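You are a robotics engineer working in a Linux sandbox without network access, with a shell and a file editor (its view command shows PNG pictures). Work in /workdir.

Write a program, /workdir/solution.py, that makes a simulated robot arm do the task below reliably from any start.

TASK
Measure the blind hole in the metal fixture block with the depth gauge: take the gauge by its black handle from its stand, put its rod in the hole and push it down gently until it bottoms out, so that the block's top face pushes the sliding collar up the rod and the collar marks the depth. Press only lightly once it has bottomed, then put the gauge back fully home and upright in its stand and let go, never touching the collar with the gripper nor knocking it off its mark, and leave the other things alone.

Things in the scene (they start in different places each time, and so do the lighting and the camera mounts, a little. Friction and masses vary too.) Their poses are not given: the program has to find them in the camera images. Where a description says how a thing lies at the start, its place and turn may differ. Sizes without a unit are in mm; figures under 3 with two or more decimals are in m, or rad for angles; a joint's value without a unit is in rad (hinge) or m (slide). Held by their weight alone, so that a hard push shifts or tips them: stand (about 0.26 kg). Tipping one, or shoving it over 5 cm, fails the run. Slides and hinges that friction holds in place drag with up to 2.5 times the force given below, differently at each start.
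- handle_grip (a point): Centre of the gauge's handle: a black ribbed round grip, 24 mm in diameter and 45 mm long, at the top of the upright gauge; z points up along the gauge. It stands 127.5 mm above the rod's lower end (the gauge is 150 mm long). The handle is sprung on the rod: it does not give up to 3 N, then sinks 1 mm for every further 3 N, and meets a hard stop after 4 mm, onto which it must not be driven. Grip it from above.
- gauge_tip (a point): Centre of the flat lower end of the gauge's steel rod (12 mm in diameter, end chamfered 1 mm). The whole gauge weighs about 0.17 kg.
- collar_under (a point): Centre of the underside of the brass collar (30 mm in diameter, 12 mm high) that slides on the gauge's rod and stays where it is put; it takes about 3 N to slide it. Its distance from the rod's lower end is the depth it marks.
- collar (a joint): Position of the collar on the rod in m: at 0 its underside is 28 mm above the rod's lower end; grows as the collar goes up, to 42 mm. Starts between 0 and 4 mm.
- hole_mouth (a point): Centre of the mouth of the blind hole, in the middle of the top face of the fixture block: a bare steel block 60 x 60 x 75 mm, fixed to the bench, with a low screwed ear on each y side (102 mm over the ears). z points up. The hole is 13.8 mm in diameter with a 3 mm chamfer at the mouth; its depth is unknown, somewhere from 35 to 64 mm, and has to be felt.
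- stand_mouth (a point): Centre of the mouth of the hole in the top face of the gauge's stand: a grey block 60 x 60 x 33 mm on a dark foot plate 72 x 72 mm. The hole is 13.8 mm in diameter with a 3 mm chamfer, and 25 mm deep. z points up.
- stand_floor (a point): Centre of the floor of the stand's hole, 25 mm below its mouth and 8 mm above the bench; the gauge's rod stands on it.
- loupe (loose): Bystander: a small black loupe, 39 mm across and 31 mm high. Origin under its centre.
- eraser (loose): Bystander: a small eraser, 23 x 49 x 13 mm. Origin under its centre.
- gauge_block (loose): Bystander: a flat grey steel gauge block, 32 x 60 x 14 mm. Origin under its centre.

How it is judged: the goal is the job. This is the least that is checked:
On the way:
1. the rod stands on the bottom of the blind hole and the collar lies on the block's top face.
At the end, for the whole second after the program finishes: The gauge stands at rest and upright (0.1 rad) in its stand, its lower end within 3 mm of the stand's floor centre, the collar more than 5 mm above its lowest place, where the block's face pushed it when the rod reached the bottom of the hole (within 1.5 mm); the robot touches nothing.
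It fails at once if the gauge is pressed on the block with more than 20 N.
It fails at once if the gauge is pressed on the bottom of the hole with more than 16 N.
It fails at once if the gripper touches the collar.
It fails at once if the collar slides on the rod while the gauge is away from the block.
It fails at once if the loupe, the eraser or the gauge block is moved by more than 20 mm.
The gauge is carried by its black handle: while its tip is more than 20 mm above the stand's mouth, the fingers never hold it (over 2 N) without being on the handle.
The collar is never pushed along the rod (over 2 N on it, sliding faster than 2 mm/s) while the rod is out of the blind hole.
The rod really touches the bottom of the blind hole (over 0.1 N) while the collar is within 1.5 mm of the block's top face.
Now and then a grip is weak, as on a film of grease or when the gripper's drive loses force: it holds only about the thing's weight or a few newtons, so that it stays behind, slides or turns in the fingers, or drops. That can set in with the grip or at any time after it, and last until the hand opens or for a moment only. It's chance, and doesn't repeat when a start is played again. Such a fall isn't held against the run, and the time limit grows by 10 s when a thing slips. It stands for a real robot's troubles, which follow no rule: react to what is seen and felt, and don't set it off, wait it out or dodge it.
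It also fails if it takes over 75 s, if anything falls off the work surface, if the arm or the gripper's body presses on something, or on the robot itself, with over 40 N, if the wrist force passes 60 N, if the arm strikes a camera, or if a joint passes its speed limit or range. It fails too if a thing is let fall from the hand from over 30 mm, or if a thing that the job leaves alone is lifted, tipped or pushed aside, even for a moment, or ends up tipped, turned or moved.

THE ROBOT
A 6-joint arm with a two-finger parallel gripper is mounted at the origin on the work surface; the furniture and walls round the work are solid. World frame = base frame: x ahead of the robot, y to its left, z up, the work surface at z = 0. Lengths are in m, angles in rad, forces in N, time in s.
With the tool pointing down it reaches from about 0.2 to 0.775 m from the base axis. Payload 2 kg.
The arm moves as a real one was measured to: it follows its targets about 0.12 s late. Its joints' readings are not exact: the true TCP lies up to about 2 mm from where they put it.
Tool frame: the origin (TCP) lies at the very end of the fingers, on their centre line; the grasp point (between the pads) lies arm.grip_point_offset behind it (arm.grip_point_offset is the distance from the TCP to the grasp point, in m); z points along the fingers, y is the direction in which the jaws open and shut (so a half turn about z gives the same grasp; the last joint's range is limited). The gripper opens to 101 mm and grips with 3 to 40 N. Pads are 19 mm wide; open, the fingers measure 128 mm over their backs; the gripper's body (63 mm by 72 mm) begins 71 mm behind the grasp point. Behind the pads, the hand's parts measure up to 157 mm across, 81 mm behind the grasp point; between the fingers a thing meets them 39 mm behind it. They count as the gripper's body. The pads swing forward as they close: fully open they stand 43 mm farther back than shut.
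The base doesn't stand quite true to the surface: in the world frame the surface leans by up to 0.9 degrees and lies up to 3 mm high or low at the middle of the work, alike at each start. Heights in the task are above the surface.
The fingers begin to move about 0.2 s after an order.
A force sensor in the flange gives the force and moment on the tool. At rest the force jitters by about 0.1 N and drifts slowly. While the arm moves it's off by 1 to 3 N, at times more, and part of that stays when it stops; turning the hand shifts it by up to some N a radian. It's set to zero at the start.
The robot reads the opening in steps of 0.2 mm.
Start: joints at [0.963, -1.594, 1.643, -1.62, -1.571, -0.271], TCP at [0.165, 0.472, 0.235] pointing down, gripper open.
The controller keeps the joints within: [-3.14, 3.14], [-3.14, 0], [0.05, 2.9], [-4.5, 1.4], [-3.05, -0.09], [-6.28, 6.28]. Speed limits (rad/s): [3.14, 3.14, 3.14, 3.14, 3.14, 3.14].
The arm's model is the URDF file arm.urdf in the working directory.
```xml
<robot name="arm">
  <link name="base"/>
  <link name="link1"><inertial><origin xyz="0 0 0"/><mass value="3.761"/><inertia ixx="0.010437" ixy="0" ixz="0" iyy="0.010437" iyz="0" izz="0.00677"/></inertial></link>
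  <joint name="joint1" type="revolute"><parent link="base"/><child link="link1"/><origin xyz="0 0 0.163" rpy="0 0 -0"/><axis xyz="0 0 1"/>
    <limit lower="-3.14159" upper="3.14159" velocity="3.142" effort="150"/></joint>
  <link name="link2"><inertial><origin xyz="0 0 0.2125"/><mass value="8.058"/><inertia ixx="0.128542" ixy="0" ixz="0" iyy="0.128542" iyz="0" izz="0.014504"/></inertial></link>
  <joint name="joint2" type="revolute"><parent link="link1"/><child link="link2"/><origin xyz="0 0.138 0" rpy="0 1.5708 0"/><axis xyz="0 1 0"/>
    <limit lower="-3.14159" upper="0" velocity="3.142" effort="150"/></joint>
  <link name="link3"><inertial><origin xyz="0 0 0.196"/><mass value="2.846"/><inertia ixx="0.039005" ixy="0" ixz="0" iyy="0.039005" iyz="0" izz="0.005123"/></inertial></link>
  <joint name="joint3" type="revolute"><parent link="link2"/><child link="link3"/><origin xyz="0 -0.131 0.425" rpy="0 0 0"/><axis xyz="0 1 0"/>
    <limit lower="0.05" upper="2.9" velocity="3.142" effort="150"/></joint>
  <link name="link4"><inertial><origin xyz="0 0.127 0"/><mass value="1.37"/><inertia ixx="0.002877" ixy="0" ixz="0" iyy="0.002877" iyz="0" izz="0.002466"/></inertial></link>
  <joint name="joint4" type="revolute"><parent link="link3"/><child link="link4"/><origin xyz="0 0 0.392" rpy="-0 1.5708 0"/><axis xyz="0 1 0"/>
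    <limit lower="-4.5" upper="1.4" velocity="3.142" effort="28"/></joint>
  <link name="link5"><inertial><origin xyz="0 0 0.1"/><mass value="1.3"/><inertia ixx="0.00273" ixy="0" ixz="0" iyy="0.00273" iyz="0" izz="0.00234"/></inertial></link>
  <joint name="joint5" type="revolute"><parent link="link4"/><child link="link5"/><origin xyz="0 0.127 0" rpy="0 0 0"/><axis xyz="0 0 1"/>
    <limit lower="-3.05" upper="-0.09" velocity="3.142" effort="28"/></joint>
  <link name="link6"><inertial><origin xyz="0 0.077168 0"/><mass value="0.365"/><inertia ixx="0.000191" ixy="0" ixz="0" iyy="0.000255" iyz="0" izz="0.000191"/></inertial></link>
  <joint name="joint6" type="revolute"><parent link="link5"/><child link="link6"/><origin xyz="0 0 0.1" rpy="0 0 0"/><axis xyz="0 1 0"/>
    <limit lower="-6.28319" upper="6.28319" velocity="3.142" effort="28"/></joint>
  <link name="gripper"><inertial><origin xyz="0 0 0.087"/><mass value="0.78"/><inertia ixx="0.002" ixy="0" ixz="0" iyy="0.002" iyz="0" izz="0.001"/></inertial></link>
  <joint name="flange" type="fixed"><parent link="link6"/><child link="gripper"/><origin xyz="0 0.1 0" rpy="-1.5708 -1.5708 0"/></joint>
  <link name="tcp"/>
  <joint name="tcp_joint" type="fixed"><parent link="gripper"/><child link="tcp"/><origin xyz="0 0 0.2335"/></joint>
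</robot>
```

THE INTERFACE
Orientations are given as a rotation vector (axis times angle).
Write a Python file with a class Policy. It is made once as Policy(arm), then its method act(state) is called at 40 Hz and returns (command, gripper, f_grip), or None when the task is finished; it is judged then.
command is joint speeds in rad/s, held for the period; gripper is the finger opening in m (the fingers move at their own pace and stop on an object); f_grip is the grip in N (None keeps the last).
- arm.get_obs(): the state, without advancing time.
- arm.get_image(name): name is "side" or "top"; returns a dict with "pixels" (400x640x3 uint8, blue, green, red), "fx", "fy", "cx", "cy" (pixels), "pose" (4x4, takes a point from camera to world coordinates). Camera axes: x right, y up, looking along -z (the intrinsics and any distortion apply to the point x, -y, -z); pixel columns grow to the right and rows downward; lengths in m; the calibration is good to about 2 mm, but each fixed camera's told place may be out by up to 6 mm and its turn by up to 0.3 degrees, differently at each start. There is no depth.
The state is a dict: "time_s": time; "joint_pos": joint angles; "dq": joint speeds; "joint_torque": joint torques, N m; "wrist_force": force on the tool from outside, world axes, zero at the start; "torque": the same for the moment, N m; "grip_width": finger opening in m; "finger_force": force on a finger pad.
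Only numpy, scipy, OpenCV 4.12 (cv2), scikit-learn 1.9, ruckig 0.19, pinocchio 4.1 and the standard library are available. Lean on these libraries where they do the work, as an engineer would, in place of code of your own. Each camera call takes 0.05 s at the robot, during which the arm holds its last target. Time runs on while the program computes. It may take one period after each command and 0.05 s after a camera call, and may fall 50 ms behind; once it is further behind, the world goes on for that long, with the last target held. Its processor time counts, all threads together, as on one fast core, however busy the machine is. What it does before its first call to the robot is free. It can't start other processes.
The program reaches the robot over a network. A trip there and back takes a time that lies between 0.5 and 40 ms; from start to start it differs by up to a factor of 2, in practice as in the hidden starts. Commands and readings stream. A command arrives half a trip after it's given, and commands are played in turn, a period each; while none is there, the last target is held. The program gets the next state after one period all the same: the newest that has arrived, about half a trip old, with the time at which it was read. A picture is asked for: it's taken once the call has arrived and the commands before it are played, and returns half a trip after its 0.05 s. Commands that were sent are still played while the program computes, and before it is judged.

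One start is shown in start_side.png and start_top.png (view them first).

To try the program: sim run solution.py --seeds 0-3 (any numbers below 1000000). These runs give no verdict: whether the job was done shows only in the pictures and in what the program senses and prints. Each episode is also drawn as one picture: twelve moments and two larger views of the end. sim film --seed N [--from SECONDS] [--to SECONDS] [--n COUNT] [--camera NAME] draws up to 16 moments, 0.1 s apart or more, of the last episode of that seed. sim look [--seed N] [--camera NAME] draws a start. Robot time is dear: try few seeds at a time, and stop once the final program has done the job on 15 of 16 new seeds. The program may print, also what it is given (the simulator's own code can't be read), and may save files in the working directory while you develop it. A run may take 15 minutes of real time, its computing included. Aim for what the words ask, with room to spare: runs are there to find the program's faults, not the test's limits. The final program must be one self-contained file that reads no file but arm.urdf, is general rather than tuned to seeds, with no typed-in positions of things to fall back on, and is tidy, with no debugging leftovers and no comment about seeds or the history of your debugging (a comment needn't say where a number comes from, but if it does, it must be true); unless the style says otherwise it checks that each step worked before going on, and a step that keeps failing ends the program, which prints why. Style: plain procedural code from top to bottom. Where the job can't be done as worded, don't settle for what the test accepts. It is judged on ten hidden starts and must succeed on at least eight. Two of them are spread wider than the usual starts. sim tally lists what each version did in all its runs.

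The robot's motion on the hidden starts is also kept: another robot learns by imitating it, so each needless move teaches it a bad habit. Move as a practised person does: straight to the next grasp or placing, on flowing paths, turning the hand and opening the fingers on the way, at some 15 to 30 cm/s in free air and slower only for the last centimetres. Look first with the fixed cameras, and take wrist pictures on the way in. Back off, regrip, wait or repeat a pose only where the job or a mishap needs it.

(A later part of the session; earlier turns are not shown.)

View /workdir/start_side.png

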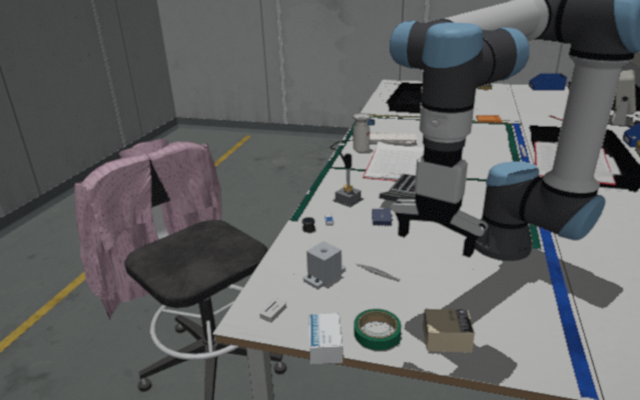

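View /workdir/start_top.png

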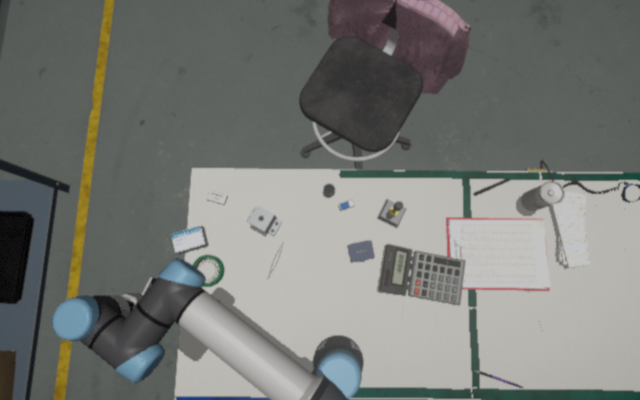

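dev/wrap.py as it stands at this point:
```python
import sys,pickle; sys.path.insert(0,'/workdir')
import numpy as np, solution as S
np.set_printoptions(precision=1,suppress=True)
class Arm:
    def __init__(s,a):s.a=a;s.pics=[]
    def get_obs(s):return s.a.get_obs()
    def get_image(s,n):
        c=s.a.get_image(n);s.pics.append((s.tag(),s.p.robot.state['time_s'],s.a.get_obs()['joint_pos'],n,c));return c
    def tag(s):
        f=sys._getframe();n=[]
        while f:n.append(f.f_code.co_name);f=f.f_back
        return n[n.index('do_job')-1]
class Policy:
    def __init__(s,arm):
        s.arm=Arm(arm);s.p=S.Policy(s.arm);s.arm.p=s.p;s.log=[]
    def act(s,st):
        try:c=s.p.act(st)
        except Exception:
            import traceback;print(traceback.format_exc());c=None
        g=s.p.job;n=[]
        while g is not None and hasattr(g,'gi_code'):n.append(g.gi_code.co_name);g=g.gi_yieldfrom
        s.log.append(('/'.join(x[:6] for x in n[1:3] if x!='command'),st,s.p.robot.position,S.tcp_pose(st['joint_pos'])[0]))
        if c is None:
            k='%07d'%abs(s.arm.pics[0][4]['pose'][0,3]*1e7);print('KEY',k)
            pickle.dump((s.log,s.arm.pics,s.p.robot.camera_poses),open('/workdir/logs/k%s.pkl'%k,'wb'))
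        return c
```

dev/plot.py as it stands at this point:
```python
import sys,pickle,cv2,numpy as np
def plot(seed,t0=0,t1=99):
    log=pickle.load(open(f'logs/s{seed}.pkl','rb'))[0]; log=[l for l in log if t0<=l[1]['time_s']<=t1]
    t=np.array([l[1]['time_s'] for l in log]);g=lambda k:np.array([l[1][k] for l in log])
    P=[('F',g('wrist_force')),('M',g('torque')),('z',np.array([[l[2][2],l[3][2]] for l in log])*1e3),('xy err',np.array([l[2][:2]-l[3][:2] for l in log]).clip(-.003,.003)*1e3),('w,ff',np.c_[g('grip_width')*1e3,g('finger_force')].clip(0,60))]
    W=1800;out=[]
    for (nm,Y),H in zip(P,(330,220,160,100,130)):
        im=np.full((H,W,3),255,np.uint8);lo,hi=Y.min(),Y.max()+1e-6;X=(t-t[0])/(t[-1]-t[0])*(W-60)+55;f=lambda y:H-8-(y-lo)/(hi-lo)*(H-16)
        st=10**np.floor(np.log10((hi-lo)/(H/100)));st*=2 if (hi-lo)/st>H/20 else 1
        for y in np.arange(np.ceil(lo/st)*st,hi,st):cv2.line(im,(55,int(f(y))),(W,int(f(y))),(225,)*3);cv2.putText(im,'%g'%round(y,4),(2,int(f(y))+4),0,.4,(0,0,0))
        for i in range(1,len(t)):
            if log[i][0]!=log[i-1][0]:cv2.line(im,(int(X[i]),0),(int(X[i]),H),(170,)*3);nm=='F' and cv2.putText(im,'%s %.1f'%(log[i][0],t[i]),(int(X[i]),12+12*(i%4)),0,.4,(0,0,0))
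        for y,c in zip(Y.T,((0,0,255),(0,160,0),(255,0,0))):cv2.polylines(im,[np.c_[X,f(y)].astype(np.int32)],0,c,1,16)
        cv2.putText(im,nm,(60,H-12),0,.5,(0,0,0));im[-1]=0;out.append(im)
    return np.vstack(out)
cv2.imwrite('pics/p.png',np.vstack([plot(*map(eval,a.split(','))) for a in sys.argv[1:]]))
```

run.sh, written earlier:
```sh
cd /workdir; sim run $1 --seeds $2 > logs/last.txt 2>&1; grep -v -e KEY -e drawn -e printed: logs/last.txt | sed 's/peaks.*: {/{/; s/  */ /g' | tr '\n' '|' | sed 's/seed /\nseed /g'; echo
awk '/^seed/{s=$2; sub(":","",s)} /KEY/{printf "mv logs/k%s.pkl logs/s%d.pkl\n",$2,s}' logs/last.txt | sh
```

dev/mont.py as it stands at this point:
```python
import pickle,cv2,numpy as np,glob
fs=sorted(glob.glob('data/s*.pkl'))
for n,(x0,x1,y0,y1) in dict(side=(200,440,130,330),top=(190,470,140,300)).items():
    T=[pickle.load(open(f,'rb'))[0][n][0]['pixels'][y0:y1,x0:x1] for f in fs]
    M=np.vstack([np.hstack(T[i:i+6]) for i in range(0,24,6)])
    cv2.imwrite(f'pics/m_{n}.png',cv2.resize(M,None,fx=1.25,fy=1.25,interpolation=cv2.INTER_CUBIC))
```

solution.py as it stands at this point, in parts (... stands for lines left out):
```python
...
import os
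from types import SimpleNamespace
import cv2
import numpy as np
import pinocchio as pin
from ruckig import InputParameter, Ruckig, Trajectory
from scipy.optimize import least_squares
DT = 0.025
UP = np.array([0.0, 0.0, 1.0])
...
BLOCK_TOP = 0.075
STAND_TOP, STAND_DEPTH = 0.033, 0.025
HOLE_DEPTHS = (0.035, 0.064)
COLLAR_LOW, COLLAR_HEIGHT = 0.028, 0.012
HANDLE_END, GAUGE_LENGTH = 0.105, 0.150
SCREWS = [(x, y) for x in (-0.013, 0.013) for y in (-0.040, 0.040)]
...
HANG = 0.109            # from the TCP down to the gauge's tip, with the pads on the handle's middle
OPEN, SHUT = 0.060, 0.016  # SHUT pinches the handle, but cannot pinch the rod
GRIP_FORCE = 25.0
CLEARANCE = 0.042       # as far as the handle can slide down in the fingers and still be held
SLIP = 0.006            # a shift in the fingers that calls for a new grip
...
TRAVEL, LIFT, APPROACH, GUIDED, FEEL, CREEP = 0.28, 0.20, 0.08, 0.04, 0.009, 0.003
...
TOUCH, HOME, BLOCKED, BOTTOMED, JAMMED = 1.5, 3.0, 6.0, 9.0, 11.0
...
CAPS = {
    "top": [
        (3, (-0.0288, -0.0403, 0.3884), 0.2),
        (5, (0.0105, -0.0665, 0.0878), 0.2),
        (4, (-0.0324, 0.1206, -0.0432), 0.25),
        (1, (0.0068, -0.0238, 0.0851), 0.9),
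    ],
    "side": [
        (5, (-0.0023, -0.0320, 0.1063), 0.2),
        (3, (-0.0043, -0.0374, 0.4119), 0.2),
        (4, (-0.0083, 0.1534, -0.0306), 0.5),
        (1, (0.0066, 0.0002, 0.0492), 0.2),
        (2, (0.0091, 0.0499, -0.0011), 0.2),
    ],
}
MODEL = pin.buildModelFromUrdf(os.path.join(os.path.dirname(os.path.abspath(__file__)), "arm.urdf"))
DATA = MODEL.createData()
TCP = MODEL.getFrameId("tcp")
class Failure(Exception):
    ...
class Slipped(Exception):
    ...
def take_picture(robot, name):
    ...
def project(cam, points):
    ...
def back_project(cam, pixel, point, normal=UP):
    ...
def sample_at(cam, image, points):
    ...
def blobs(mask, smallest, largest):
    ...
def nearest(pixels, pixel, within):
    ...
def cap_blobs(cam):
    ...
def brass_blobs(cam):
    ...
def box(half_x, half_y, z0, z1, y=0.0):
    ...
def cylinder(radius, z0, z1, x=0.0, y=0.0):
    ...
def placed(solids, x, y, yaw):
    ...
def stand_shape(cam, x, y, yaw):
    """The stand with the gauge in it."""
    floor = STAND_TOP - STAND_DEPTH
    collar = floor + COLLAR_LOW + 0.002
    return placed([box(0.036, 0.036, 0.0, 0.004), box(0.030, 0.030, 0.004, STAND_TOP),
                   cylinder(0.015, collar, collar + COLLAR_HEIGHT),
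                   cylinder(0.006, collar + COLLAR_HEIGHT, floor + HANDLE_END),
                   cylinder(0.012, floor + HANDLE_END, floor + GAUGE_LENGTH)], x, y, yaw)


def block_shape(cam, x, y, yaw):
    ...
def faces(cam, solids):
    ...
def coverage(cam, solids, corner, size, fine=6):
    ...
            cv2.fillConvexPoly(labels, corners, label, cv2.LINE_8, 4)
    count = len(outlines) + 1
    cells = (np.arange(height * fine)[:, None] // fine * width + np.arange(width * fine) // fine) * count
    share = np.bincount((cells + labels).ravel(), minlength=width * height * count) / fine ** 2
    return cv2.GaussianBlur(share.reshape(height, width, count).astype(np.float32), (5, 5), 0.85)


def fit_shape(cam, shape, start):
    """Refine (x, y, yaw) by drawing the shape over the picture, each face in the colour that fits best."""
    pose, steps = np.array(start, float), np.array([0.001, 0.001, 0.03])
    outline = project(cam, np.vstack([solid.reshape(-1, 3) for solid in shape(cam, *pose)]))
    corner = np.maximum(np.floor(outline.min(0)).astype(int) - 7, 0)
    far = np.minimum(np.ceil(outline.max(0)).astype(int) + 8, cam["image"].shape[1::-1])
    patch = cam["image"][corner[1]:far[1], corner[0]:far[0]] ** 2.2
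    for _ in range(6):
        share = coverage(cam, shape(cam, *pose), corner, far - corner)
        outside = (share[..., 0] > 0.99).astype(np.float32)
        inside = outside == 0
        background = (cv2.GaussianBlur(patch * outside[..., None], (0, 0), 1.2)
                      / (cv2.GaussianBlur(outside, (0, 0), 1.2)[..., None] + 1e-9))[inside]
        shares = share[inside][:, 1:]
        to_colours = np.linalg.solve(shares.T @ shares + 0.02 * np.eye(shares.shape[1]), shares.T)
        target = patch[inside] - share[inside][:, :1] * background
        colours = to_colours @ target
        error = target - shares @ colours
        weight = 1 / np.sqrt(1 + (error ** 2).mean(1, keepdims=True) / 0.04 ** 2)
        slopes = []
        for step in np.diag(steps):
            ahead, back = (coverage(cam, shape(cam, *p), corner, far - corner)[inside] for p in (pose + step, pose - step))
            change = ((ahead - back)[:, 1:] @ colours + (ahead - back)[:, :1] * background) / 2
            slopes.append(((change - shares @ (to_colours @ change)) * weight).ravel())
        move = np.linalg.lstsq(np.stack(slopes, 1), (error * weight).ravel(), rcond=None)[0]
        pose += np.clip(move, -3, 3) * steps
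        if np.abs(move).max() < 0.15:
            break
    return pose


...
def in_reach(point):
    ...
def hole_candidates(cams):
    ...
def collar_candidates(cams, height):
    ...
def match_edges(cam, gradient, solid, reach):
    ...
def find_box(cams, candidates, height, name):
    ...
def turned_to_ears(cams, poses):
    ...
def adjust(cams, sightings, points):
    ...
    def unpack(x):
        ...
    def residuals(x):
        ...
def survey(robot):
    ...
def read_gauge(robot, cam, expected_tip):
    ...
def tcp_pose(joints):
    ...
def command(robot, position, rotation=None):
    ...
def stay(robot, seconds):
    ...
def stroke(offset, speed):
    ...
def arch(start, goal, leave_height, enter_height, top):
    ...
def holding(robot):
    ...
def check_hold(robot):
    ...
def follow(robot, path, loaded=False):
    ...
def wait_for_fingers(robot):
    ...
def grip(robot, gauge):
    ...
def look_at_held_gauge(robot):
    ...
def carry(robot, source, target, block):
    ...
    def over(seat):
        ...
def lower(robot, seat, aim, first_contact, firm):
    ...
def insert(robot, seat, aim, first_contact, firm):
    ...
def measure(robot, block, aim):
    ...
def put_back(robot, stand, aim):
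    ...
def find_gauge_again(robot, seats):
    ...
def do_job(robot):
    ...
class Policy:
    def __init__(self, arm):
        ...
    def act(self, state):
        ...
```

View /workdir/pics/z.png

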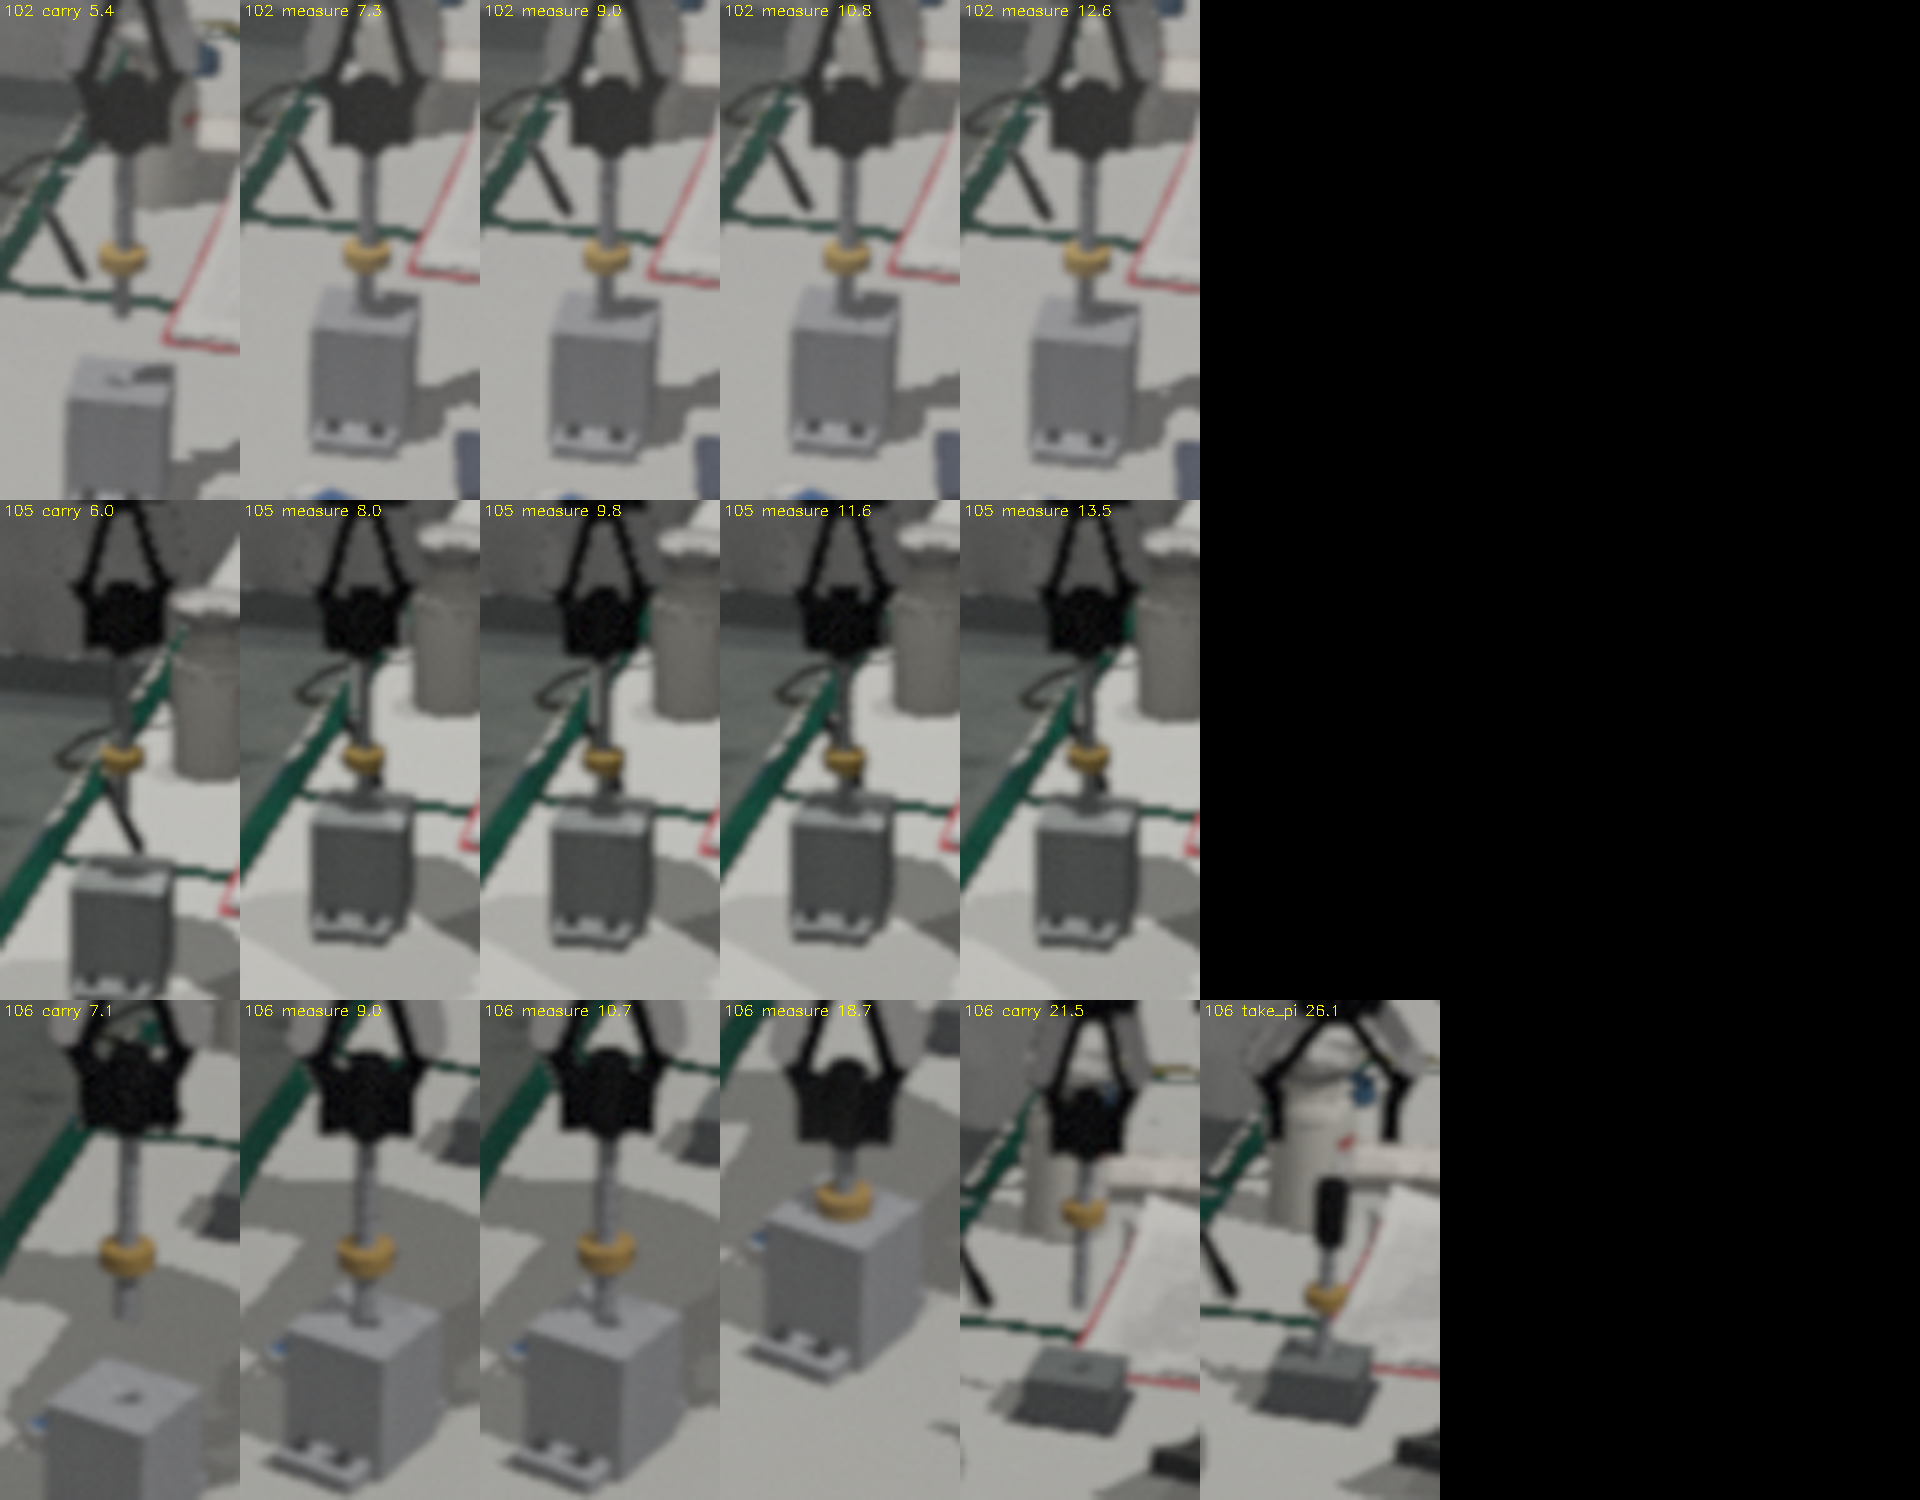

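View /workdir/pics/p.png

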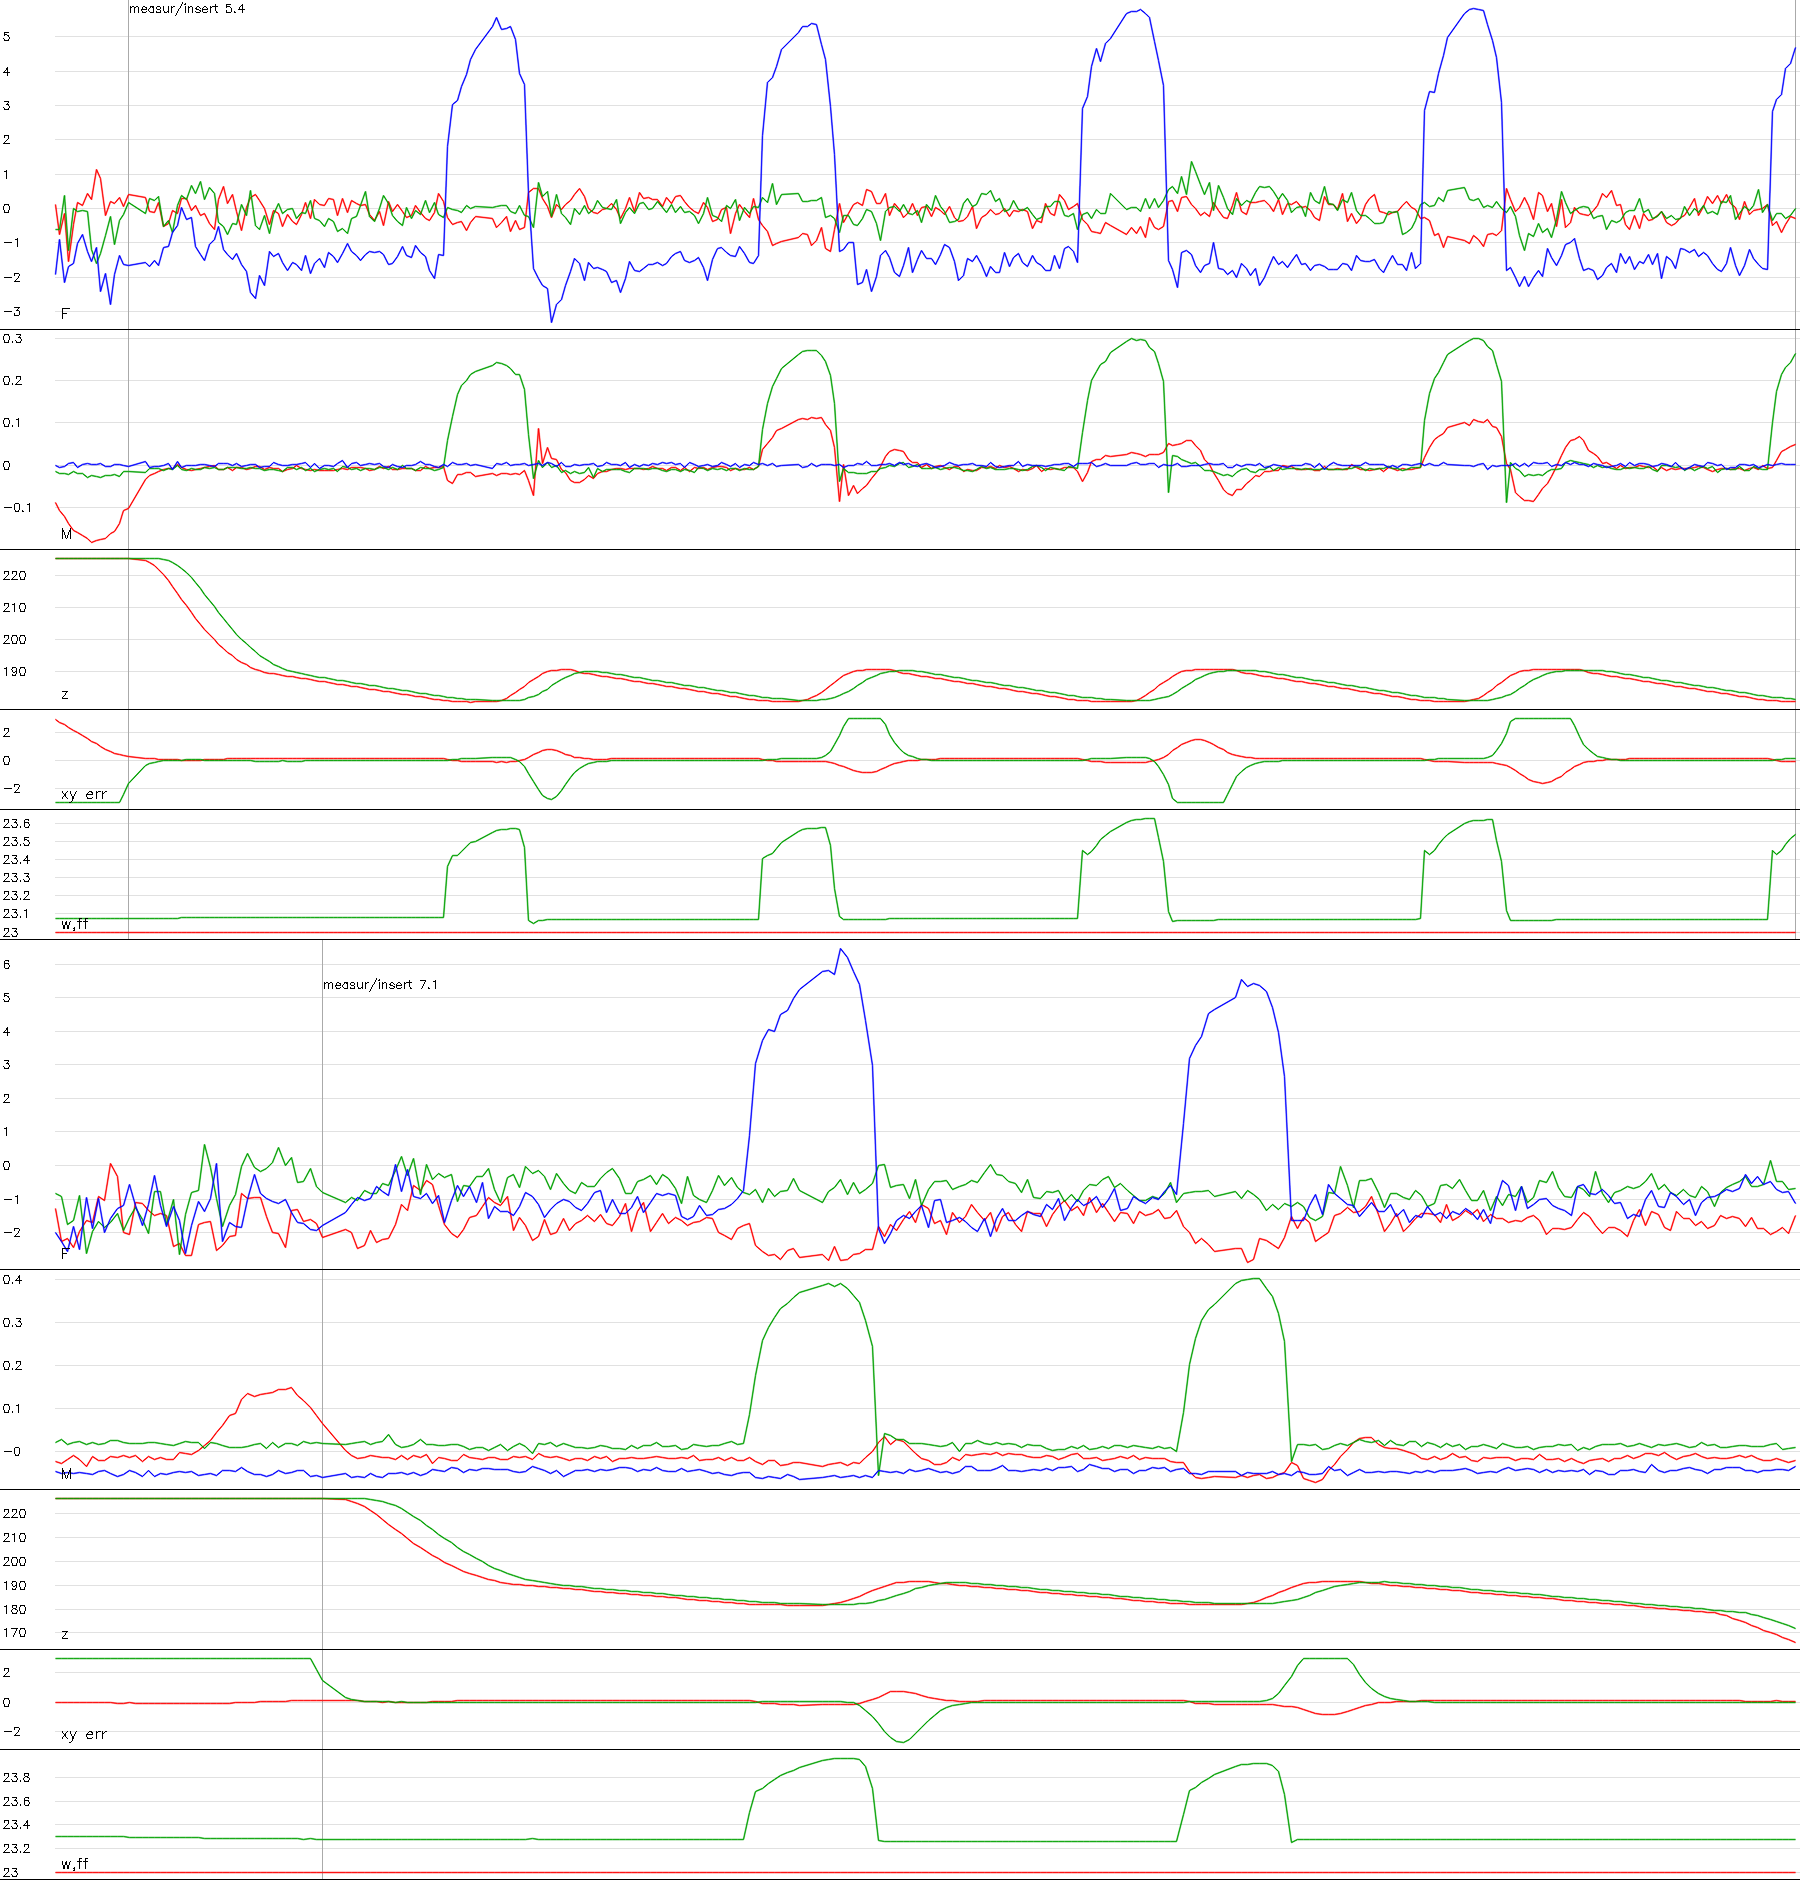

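```bash
cd /workdir; cat > dev/probe.py <<'E'
import sys; sys.path[:0]=['/workdir','/workdir/dev']
import solution as S
from solution import *
from wrap import Policy
PROFILE=True
def rd(r): return np.r_[-r.state['torque'][1]/.3425,r.state['torque'][0]/.3425,r.state['wrist_force'][2]]
def act(r): return tcp_pose(r.state['joint_pos'])[0]
def go(r,p,v=.08): yield from follow(r,r.position+stroke(p-r.position,v))
def do_job(r):
    r.joints=r.state['joint_pos'].copy();r.position,r.rotation=tcp_pose(r.joints)
    block,stand,g0=survey(r)
    yield from grip(r,SimpleNamespace(tip=stand.mouth-.025*UP,mark=.028))
    yield from carry(r,stand,block,block)
    m=block.mouth+HANG*UP
    yield from go(r,m+.004*UP);Z=[]
    for _ in range(16): yield from stay(r,DT);Z.append(rd(r))
    Z=np.mean(Z[6:],0);a=0;t=0
    while r.position[2]>m[2]-.010 and t<800:
        f=rd(r)-Z;t+=1
        vz=np.clip((3-f[2])*.0012,-.002,.006) if f[2]>1 else .005
        p=r.position-UP*vz*DT
        if f[2]>1.5:
            rad=.0003*a+.0005;a+=.008*DT/rad;p[:2]=m[:2]+(.0003*a)*np.array([np.cos(a),np.sin(a)])
        yield from command(r,p)
    print('in',a,(r.position-m)*1e3)
    for _ in range(30):
        f=rd(r)-Z;yield from command(r,r.position+np.r_[f[:2],0]*.0012*DT)
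    for ax in (0,1):
        e=[]
        for sg in (1,-1):
            d=np.eye(3)[ax]*sg
            while (rd(r)-Z)@d>-.25: yield from command(r,r.position+d*.002*DT)
            e.append(act(r)[ax])
        c=r.position.copy();c[ax]=np.mean(e);yield from go(r,c);yield from stay(r,.2);print('width %.2f'%((e[0]-e[1])*1e3))
    print('CAL',*np.round(np.r_[block.mouth,stand.mouth,(c-m)[:2]]*1e3,2))
    if not PROFILE: return
    for ax,sg in ((0,1),(1,1),(1,-1)):
        out=[]
        for o in (1.,1.5,2,2.5,3,4,6):
            yield from go(r,np.r_[r.position[:2],m[2]+.0025]);yield from go(r,np.r_[c[:2],m[2]+.0025]+np.eye(3)[ax]*sg*o*1e-3)
            first=None
            while r.position[2]>m[2]-.0065:
                f=rd(r)-Z
                if first is None and (f[2]>1.2 or np.hypot(*f[:2])>.25): first=(act(r)-m)[2]*1e3
                if f[2]>3:break
                yield from command(r,r.position-UP*.006*DT)
            out.append('%g:%s/%.1f(%.1f %.1f %.1f)'%(o,first and round(first,1),(act(r)-m)[2]*1e3,*f))
        print(ax,sg,*out)
S.do_job=do_job
E
sh dev/run.sh dev/probe.py 102,106 | tr '|' '\n'; python dev/plot.py 102,5,18
```

View /workdir/pics/p.png

```text

seed 102: ran (51.43 s, 0.33 s of it while the program computed)
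 {'wrist_N': 3.75, 'joint_speed': 0.37}
 look [ 1.3 0.3 -109.1 30.1]
 in 5.146936300036182 [ 0.7 -1.4 -10.1]
 width 2.50
 width 2.94
 CAL 426.85 -127.79 74.47 389.32 286.15 31.6 -0.26 -1.89
 0 1 1:None/-5.9(0.0 -0.0 -0.1) 1.5:-1.8/-5.9(-0.5 -0.0 0.1) 2:-1.5/-1.6(-0.4 0.1 3.0) 2.5:-1.5/-1.5(-0.5 0.1 4.1) 3:-1.4/-1.5(-0.4 0.1 3.2) 4:-1.4/-1.4(-0.4 0.1 3.7) 6:-1.4/-1.4(-0.5 0.1 4.0)
 1 1 1:None/-5.9(0.0 0.0 -0.6) 1.5:-2.6/-5.9(0.0 -0.3 -0.5) 2:-1.5/-1.7(-0.4 -0.0 3.3) 2.5:-1.5/-1.6(-0.4 -0.1 4.1) 3:-1.5/-1.6(-0.4 -0.0 3.6) 4:-1.5/-1.5(-0.4 -0.0 3.4) 6:-1.5/-1.5(-0.3 -0.0 3.3)
 1 -1 1:None/-5.9(0.0 -0.0 0.1) 1.5:None/-5.9(-0.0 0.2 0.1) 2:-1.5/-1.7(-0.4 0.2 3.3) 2.5:-1.5/-1.6(-0.3 0.2 3.7) 3:-1.5/-1.5(-0.2 0.1 3.1) 4:-1.5/-1.5(-0.3 0.1 3.4) 6:-1.5/-1.5(-0.3 0.1 3.6)

seed 106: ran (54.48 s, 0.31 s of it while the program computed)
 {'wrist_N': 3.98, 'joint_speed': 0.39}
 look [ -1.2 -0.3 -107.7 30.1]
 in 8.40077678657856 [ -1.3 2.2 -10.1]
 width 1.73
 width 2.90
 CAL 425.32 105.58 75.55 423.03 -280.2 30.9 -0.92 3.34
 0 1 1:None/-5.9(-0.0 0.0 0.2) 1.5:-1.5/-5.9(-0.5 -0.1 0.3) 2:-1.3/-1.4(-0.4 -0.1 3.5) 2.5:-1.3/-1.4(-0.6 -0.1 4.2) 3:-1.3/-1.3(-0.4 -0.1 3.1) 4:-1.3/-1.3(-0.5 -0.1 3.8) 6:-1.2/-1.3(-0.5 -0.2 4.5)
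 1 1 1:None/-5.9(0.0 -0.0 0.2) 1.5:-4.1/-5.9(0.0 -0.3 0.5) 2:-1.5/-1.5(-0.4 -0.2 3.6) 2.5:-1.4/-1.4(-0.4 -0.2 3.8) 3:-1.4/-1.4(-0.5 -0.2 3.6) 4:-1.3/-1.3(-0.2 -0.2 3.4) 6:-1.3/-1.3(-0.3 -0.1 3.3)
 1 -1 1:None/-5.9(-0.0 -0.0 -0.1) 1.5:None/-5.9(0.0 0.2 0.2) 2:-1.5/-1.6(-0.4 0.0 3.7) 2.5:-1.5/-1.5(-0.3 0.0 3.1) 3:-1.5/-1.5(-0.4 -0.0 3.7) 4:-1.4/-1.4(-0.5 -0.0 4.0) 6:-1.4/-1.4(-0.5 -0.1 3.9)
2 run
```

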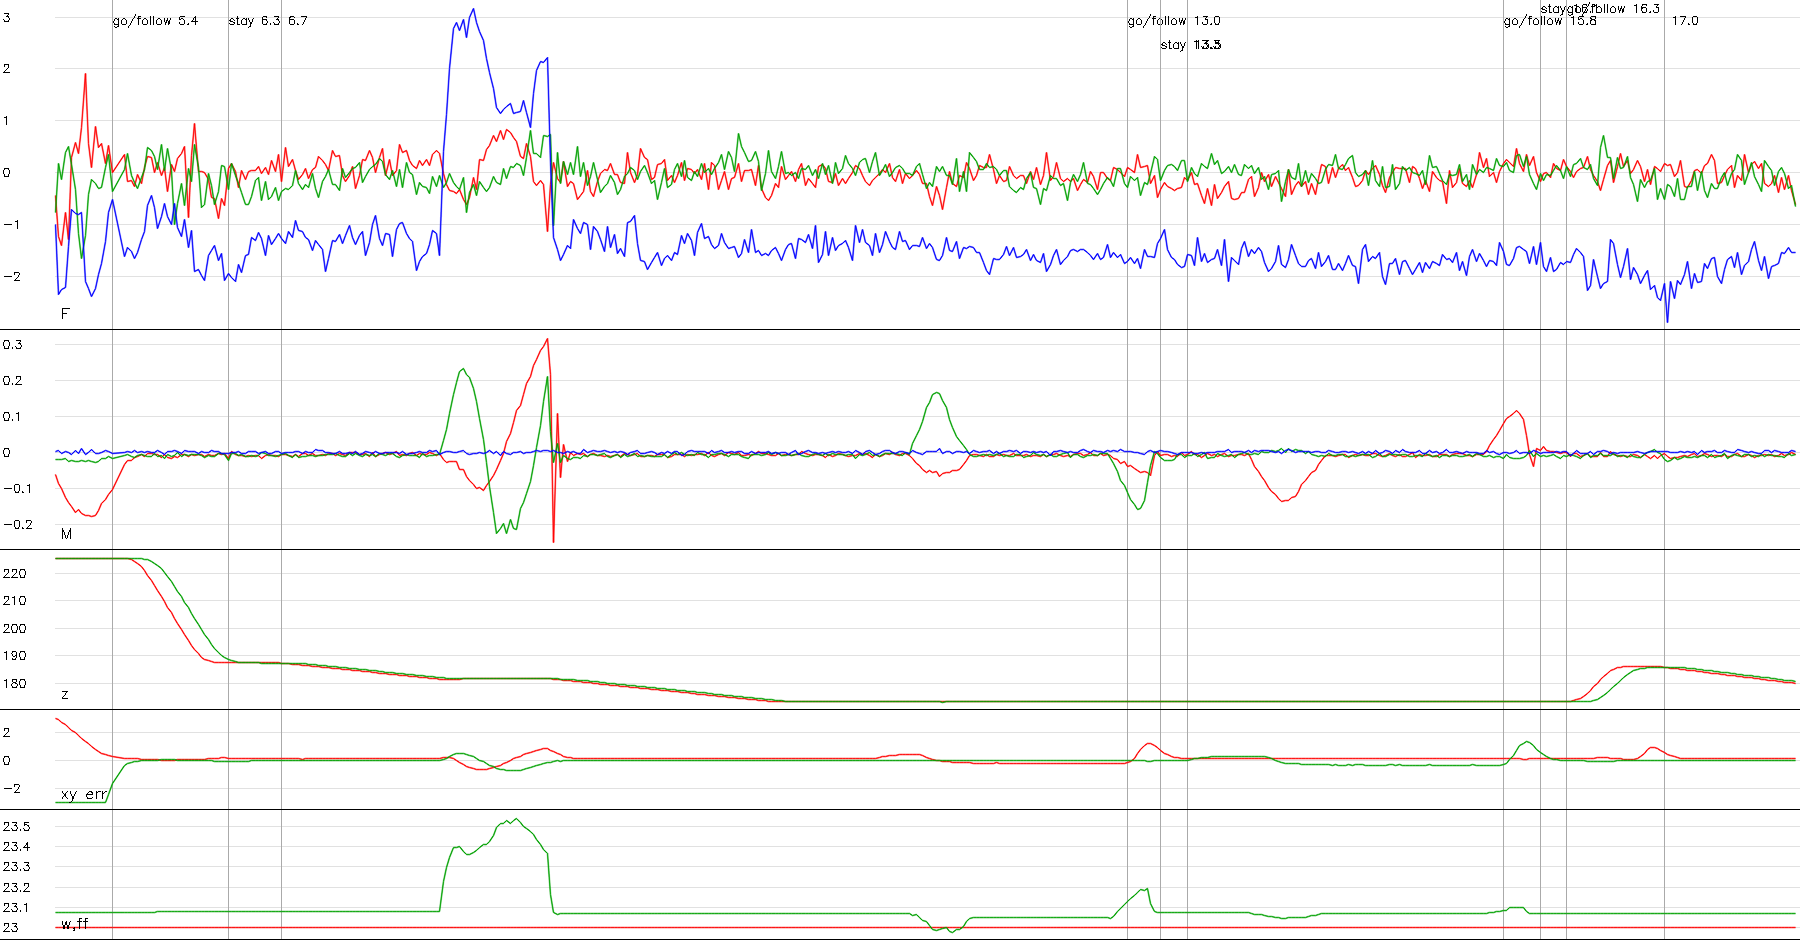

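```bash
cd /workdir; cp logs/last.txt logs/cal0.txt; sed -i 's/^PROFILE=True/PROFILE=False/' dev/probe.py; sh dev/run.sh dev/probe.py 4-17 | sed 's/ran.*look/ /'; cp logs/last.txt logs/cal1.txt; mkdir -p cal; for s in 102 106 $(seq 4 17); do cp logs/s$s.pkl cal/; done
```

```text

seed 4:   [ -0.1 -0. -110.3 31.1]| in 0 [ 0. 0. -10.1]| width 2.27| width 2.96| CAL 465.15 -282.48 72.45 488.99 133.82 30.98 0.49 -0.71|
seed 5:   [ -0.7 -0.2 -106.9 28.7]| in 0.4 [ 0.1 0. -10.1]| width 1.95| width 2.90| CAL 486.6 223.32 74.34 433.5 -227.51 28.06 -0.56 1.35|
seed 6:   [ 0.8 0.2 -108.1 26.9]| in 0 [ 0. 0. -10.]| width 1.65| width 2.86| CAL 479.63 -91.04 73.89 447.69 273.9 30.51 -0.47 -1.29|
seed 7:   [ 0.1 0. -108.3 30.1]| in 0 [ 0. 0. -10.1]| width 1.49| width 2.85| CAL 506.86 305.63 75.6 484.36 -96.86 30.93 0.06 1.47|
seed 8:   [ -1.2 -0.3 -110.1 28.6]| in 0 [ 0. 0. -10.1]| width 1.68| width 2.97| CAL 457.65 -222.08 74.35 419.62 249.24 31.61 0.29 -1.31|
seed 9:   [ -1.5 -0.5 -107. 28.5]| in 7.993862161528324 [ -0.3 2.4 -10. ]| width 2.55| width 2.90| CAL 513.05 198.08 74.66 501.52 -125.48 29.56 -0.53 2.09|
seed 10:   [ 0.3 0.1 -109.6 28.3]| in 4.946842140285287 [ 0.3 -1.4 -10. ]| width 2.20| width 2.90| CAL 437.12 -203.96 74.17 467.68 203.45 32.4 -0.6 -2.28|
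seed 11:   [ 1.5 0.5 -111.5 30.6]| in 0 [ 0. 0. -10.1]| width 1.75| width 2.94| CAL 535.15 -215.13 73.29 532.78 132.71 32.72 -0.3 -1.13|
seed 12:   [ -0.9 -0.2 -107.7 29.3]| in 0 [ 0. 0. -10.1]| width 1.54| width 2.95| CAL 471.13 236.08 74.22 478.42 -249.53 29.54 -0.05 1.47|
seed 13:   [ 0.1 0. -107.7 28.8]| in 7.8543320264199625 [ -0. 2.4 -10. ]| width 2.54| width 2.94| CAL 502.83 255.28 74.98 447.72 -132.99 29.53 -0.34 1.95|
seed 14:   [ 0.2 0. -106.9 27.4]| in 0 [ 0. 0. -10.1]| width 1.60| width 2.94| CAL 527.92 132.2 75.04 515.18 -244.85 29.83 -0.26 1.18|
seed 15:   [ 1.6 0.4 -109.5 29.9]| in 4.417389192960294 [ -0.4 -1.3 -10. ]| width 2.43| width 2.88| CAL 432.03 -247.03 71.97 439.89 232.89 31.28 -0.75 -1.72|
seed 16:   [ 0.3 0.1 -108. 29.7]| in 0 [ 0. 0. -10.1]| width 1.69| width 2.90| CAL 541.44 106.84 73.81 545.26 -342.04 29.4 0.16 1.21|
seed 17:   [ 0.2 0.1 -108.6 29.6]| in 0 [ 0. 0. -10.1]| width 2.60| width 2.98| CAL 460.52 -277.94 71.47 504.16 96.28 30.47 -0.3 0.34|14 run|
```

```bash
cd /workdir; cat > dev/gather.py <<'E'
import sys,pickle,glob,re; sys.path.insert(0,'.')
import solution as S
from solution import *
Q=np.array([0.9627,-1.5939,1.6434,-1.6203,-1.5708,-0.2713])
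felt={}
for f in sorted(glob.glob('logs/cal*.txt')):
    for l in open(f):
        if l.startswith('seed') and 'ran' in l: s=int(l.split()[1][:-1])
        if 'CAL' in l: felt[s]=np.array(l.split()[1:],float)/1e3
def starts():
    D={int(f[-7:-4]):{n:v[0] for n,v in pickle.load(open(f,'rb'))[0].items()} for f in glob.glob('data/s*.pkl')}
    for f in glob.glob('logs/s*.pkl'):
        k=int(f[6:-4]);p=pickle.load(open(f,'rb'))[1]
        if k not in D: D[k]={x[3]:x[4] for x in p[:2]}
    return dict(sorted(D.items()))
def run(ims):
    calls=[];adj=S.adjust
    def spy(c,s,p): calls.append((c,list(s),p.copy()));return adj(c,s,p)
    S.adjust=spy
    r=SimpleNamespace(arm=SimpleNamespace(get_image=lambda n:ims[n]),camera_poses={},joints=Q)
    out=survey(r);S.adjust=adj
    return r,out,calls
def felt_err(k,r,b,s):
    f=felt[k];B=f[:2]+f[6:];ac=np.cross(r.sight,UP)[:2];al=r.sight[:2]
    return (B-b.mouth[:2])@ac*1e3,((B-f[3:5])-(b.mouth-s.mouth)[:2])@al*1e3*np.sign(s.mouth[1]-b.mouth[1])
if __name__=='__main__':
    np.set_printoptions(precision=2,suppress=True,linewidth=200)
    D=starts();O={};E=[];Z=[]
    for k,ims in D.items():
        r,out,calls=run(ims);b,s=out[:2];Z.append([b.mouth[2]-.075-.003*b.mouth[1],s.mouth[2]-.033-.003*s.mouth[1]])
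        O[k]=({n:{a:v for a,v in c.items() if a not in('image','pixels')} for n,c in calls[0][0].items()},calls[1][1],calls[1][2],r.sight)
        if k in felt:E.append(felt_err(k,r,b,s))
    pickle.dump((O,felt),open('data/O.pk','wb'));E=np.array(E);print(len(O),E.T,E.mean(0),E.std(0),np.mean(Z,0)*1e3,np.std(Z,0)*1e3)
E
OMP_NUM_THREADS=1 python dev/gather.py
cat > dev/shape.py <<'E'
import sys; sys.path[:0]=['.','dev']
from gather import *
import inspect
exec(inspect.getsource(fit_shape).replace('def fit_shape','def fit2').replace('    return pose','    return pose,np.sqrt((error**2).mean())/patch[inside].std()'))
D=starts();C=[]
for k in list(felt)[:10]:
    calls=[];fs=S.fit_shape
    def spy(c,sh,st): p=fs(c,sh,st);calls.append((c,sh,p));return p
    S.fit_shape=spy;run(D[k]);S.fit_shape=fs;C.append(calls)
P=dict(foot=.004,hr=.012,h0=.105,h1=.150,top=.033,half=.030,fh=.036)
def sh(cam,x,y,yaw):
    return placed([box(P['fh'],P['fh'],0,P['foot']),box(P['half'],P['half'],P['foot'],P['top']),cylinder(.015,.038,.05),cylinder(.006,.05,.008+P['h0']),cylinder(P['hr'],.008+P['h0'],.008+P['h1'])],x,y,yaw)
for nm,vals in dict(foot=(.002,.003,.004,.006,.008),hr=(.0105,.0112,.012),h0=(.103,.105,.107),h1=(.146,.148,.150),top=(.031,.033,.035),half=(.029,.030,.031),fh=(.035,.036,.037)).items():
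    r=[]
    for v in vals:
        P[nm]=v;f=[[fit2(c,sh,p) for c,_,p in calls[2:]] for calls in C];e=np.mean([[x[1] for x in y] for y in f],0);r.append(e.sum())
        print(nm,v,e.round(4),(np.mean([[x[0][:2]-c[2][:2] for x,c in zip(y,calls[2:])] for y,calls in zip(f,C)],0).ravel()*1e3).round(2))
    P[nm]=vals[np.argmin(r)]
E
OMP_NUM_THREADS=1 python dev/shape.py
```

```text
64 [[-0.44  0.18  0.82 -0.52 -0.06 -0.22  1.1   0.74 -0.37 -0.12 -0.17  1.1  -0.32  0.7   0.65  0.23]
 [ 0.81  2.06  1.07  1.35  1.38  2.19  2.37  1.    1.98  1.97  1.17  1.38  1.26 -0.65  1.8   3.46]] [0.21 1.54] [0.54 0.85] [-0.77 -1.98] [0.85 0.83]
foot 0.002 [0.2533 0.2428] [ 0.36  0.05  0.11 -0.29]
foot 0.003 [0.2481 0.2408] [ 0.24  0.01  0.11 -0.51]
foot 0.004 [0.2445 0.2418] [ 0.14 -0.    0.07 -0.11]
foot 0.006 [0.2395 0.2513] [ 0.01 -0.03  0.16 -0.91]
foot 0.008 [0.2356 0.2626] [-0.2  -0.05  0.31 -1.67]
hr 0.0105 [0.2427 0.2417] [ 0.42 -0.04  0.05  0.12]
hr 0.0112 [0.2376 0.24  ] [ 0.26 -0.04  0.06 -0.14]
hr 0.012 [0.2445 0.2418] [ 0.14 -0.    0.07 -0.11]
h0 0.103 [0.2386 0.2529] [ 0.27 -0.04  0.09 -0.17]
h0 0.105 [0.2376 0.24  ] [ 0.26 -0.04  0.06 -0.14]
h0 0.107 [0.2373 0.2342] [ 0.23 -0.04 -0.02  0.06]
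h1 0.146 [0.2344 0.2381] [ 0.43 -0.05  0.04 -0.35]
h1 0.148 [0.2355 0.232 ] [ 0.32 -0.06  0.02 -0.26]
h1 0.15 [0.2373 0.2342] [ 0.23 -0.04 -0.02  0.06]
top 0.031 [0.2352 0.2381] [ 0.37 -0.05  0.48 -2.25]
top 0.033 [0.2355 0.232 ] [ 0.32 -0.06  0.02 -0.26]
top 0.035 [0.2355 0.2357] [ 0.26 -0.07 -0.44  1.17]
half 0.029 [0.2361 0.2346] [ 0.17 -0.07  0.1  -0.79]
half 0.03 [0.2355 0.232 ] [ 0.32 -0.06  0.02 -0.26]
half 0.031 [0.238 0.248] [ 0.37 -0.06 -0.27  0.35]
fh 0.035 [0.2525 0.2352] [ 0.43 -0.09  0.02 -0.63]
fh 0.036 [0.2355 0.232 ] [ 0.32 -0.06  0.02 -0.26]
fh 0.037 [0.2297 0.2285] [-0.03 -0.11 -0.04 -0.01]
```

```bash
cd /workdir; sed -i 's/cylinder(0.006, collar + COLLAR_HEIGHT, floor + HANDLE_END),/cylinder(0.006, collar + COLLAR_HEIGHT, floor + HANDLE_END + 0.002),/; s/cylinder(0.012, floor + HANDLE_END, floor + GAUGE_LENGTH)\]/cylinder(0.0115, floor + HANDLE_END + 0.002, floor + GAUGE_LENGTH - 0.002)]/' solution.py; OMP_NUM_THREADS=1 python dev/gather.py
cat > dev/ba2.py <<'E'
import sys,pickle; sys.path.insert(0,'.')
from solution import *
from scipy.sparse import lil_matrix
from scipy.optimize._numdiff import approx_derivative
np.set_printoptions(precision=4,suppress=True,linewidth=200)
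O,felt=pickle.load(open('data/O.pk','rb'));K=9;keys=[k for k in O if len(O[k][1])==13];N=len(keys);print(N)
P0=np.array([s[1] for s in O[keys[0]][1][:K]]);NG=3*K+8
def solve(prior):
    SIG=np.array([[s[3]]*2 for s in O[keys[0]][1][:K]])
    def res(x,parts=False):
        P=x[:3*K].reshape(K,3);f=dict(top=x[27],side=x[28]);k1=dict(top=x[29],side=x[30]);pl=x[31:35];R=[]
        for k,e in zip(keys,x[NG:].reshape(N,16)):
            cams,S,pts,sight=O[k];r=[]
            Q=np.c_[pts[:,:2]+e[12:].reshape(2,2),[.045,.045]];Q[:,2]+=pl[0]+pl[1]*(Q[:,0]-.5)+pl[2]*Q[:,1];Q[1,2]+=pl[3]
            C={}
            for n,ee in (('top',e[:6]),('side',e[6:12])):
                T=cams[n]['pose'].copy();T[:3,3]+=ee[:3];T[:3,:3]=pin.exp3(ee[3:])@T[:3,:3];C[n]=dict(cams[n],pose=T)
            for i,(n,p,px,_) in enumerate(S):
                c=C[n];o=np.array([c['cx'],c['cy']]);u=project(c,P[i] if i<K else Q[p])-o
                r.append((o+u*(1+f[n]+k1[n]*(u@u)/c['fx']**2)-px)/(SIG[i] if i<K else .2))
            r.append(e[:12]/np.tile(np.repeat([.0025,.002],3),2))
            if k in felt:
                F=felt[k];B=F[:2]+F[6:];r.append([(B-Q[0,:2])@np.cross(sight,UP)[:2]/.0006,((B-F[3:5])-(Q[0]-Q[1])[:2])@sight[:2]/.0007])
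            else:r.append([0,0])
            R.append(np.concatenate(r))
        return np.array(R) if parts else np.r_[np.ravel(R),(P-P0).ravel()/.02,x[27:31]/prior,pl/[.003,.01,.01,.002]]
    x=np.r_[P0.ravel(),np.zeros(8+16*N)];nr=40;Sp=lil_matrix((len(res(x)),len(x)));Sp[:,:NG]=1
    for i in range(N):Sp[i*nr:(i+1)*nr,NG+16*i:NG+16*i+16]=1
    for it in range(3):
        J=approx_derivative(res,x,sparsity=Sp,abs_step=1e-6).toarray();x=x-np.linalg.solve(J.T@J,J.T@res(x))
    sd=np.sqrt(np.diag(np.linalg.inv(J.T@J)));R=res(x,1)
    print('cost %.1f'%(res(x)**2).sum(),x[27:35],sd[27:31],'felt',R[[k in felt for k in keys],-2:].std(0))
    return x
for pr in ([1e-6]*4,[.01,.01,1e-6,1e-6],[1e-6,1e-6,.1,.1],[.01,.01,.1,.1]): x=solve(np.array(pr))
E
OMP_NUM_THREADS=1 python dev/ba2.py
```

```text
64 [[-0.48  0.17  0.75 -0.52 -0.05 -0.23  1.04  0.71 -0.37 -0.12 -0.16  1.06 -0.32  0.64  0.63  0.21]
 [ 0.75  1.67  0.87  1.43  1.48  1.74  2.39  1.1   1.92  1.8   1.16  1.45  1.22 -0.43  1.57  3.03]] [0.19 1.45] [0.53 0.73] [-0.76 -1.95] [0.84 0.82]
64
cost 1114.0 [-0.     -0.     -0.      0.     -0.002   0.0047  0.0044 -0.0013] [0. 0. 0. 0.] felt [0.4171 0.6251]
cost 1090.9 [-0.0036 -0.007   0.      0.     -0.0011  0.0039  0.002  -0.0013] [0.0008 0.0021 0.     0.    ] felt [0.3839 0.3509]
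cost 1112.1 [-0.     -0.     -0.0126  0.0116 -0.0019  0.0048  0.0046 -0.0013] [0.     0.     0.0116 0.0143] felt [0.4256 0.5846]
cost 1090.2 [-0.0038 -0.007   0.0073  0.0087 -0.0011  0.0041  0.0021 -0.0013] [0.0009 0.0021 0.0137 0.0139] felt [0.3871 0.3416]
```

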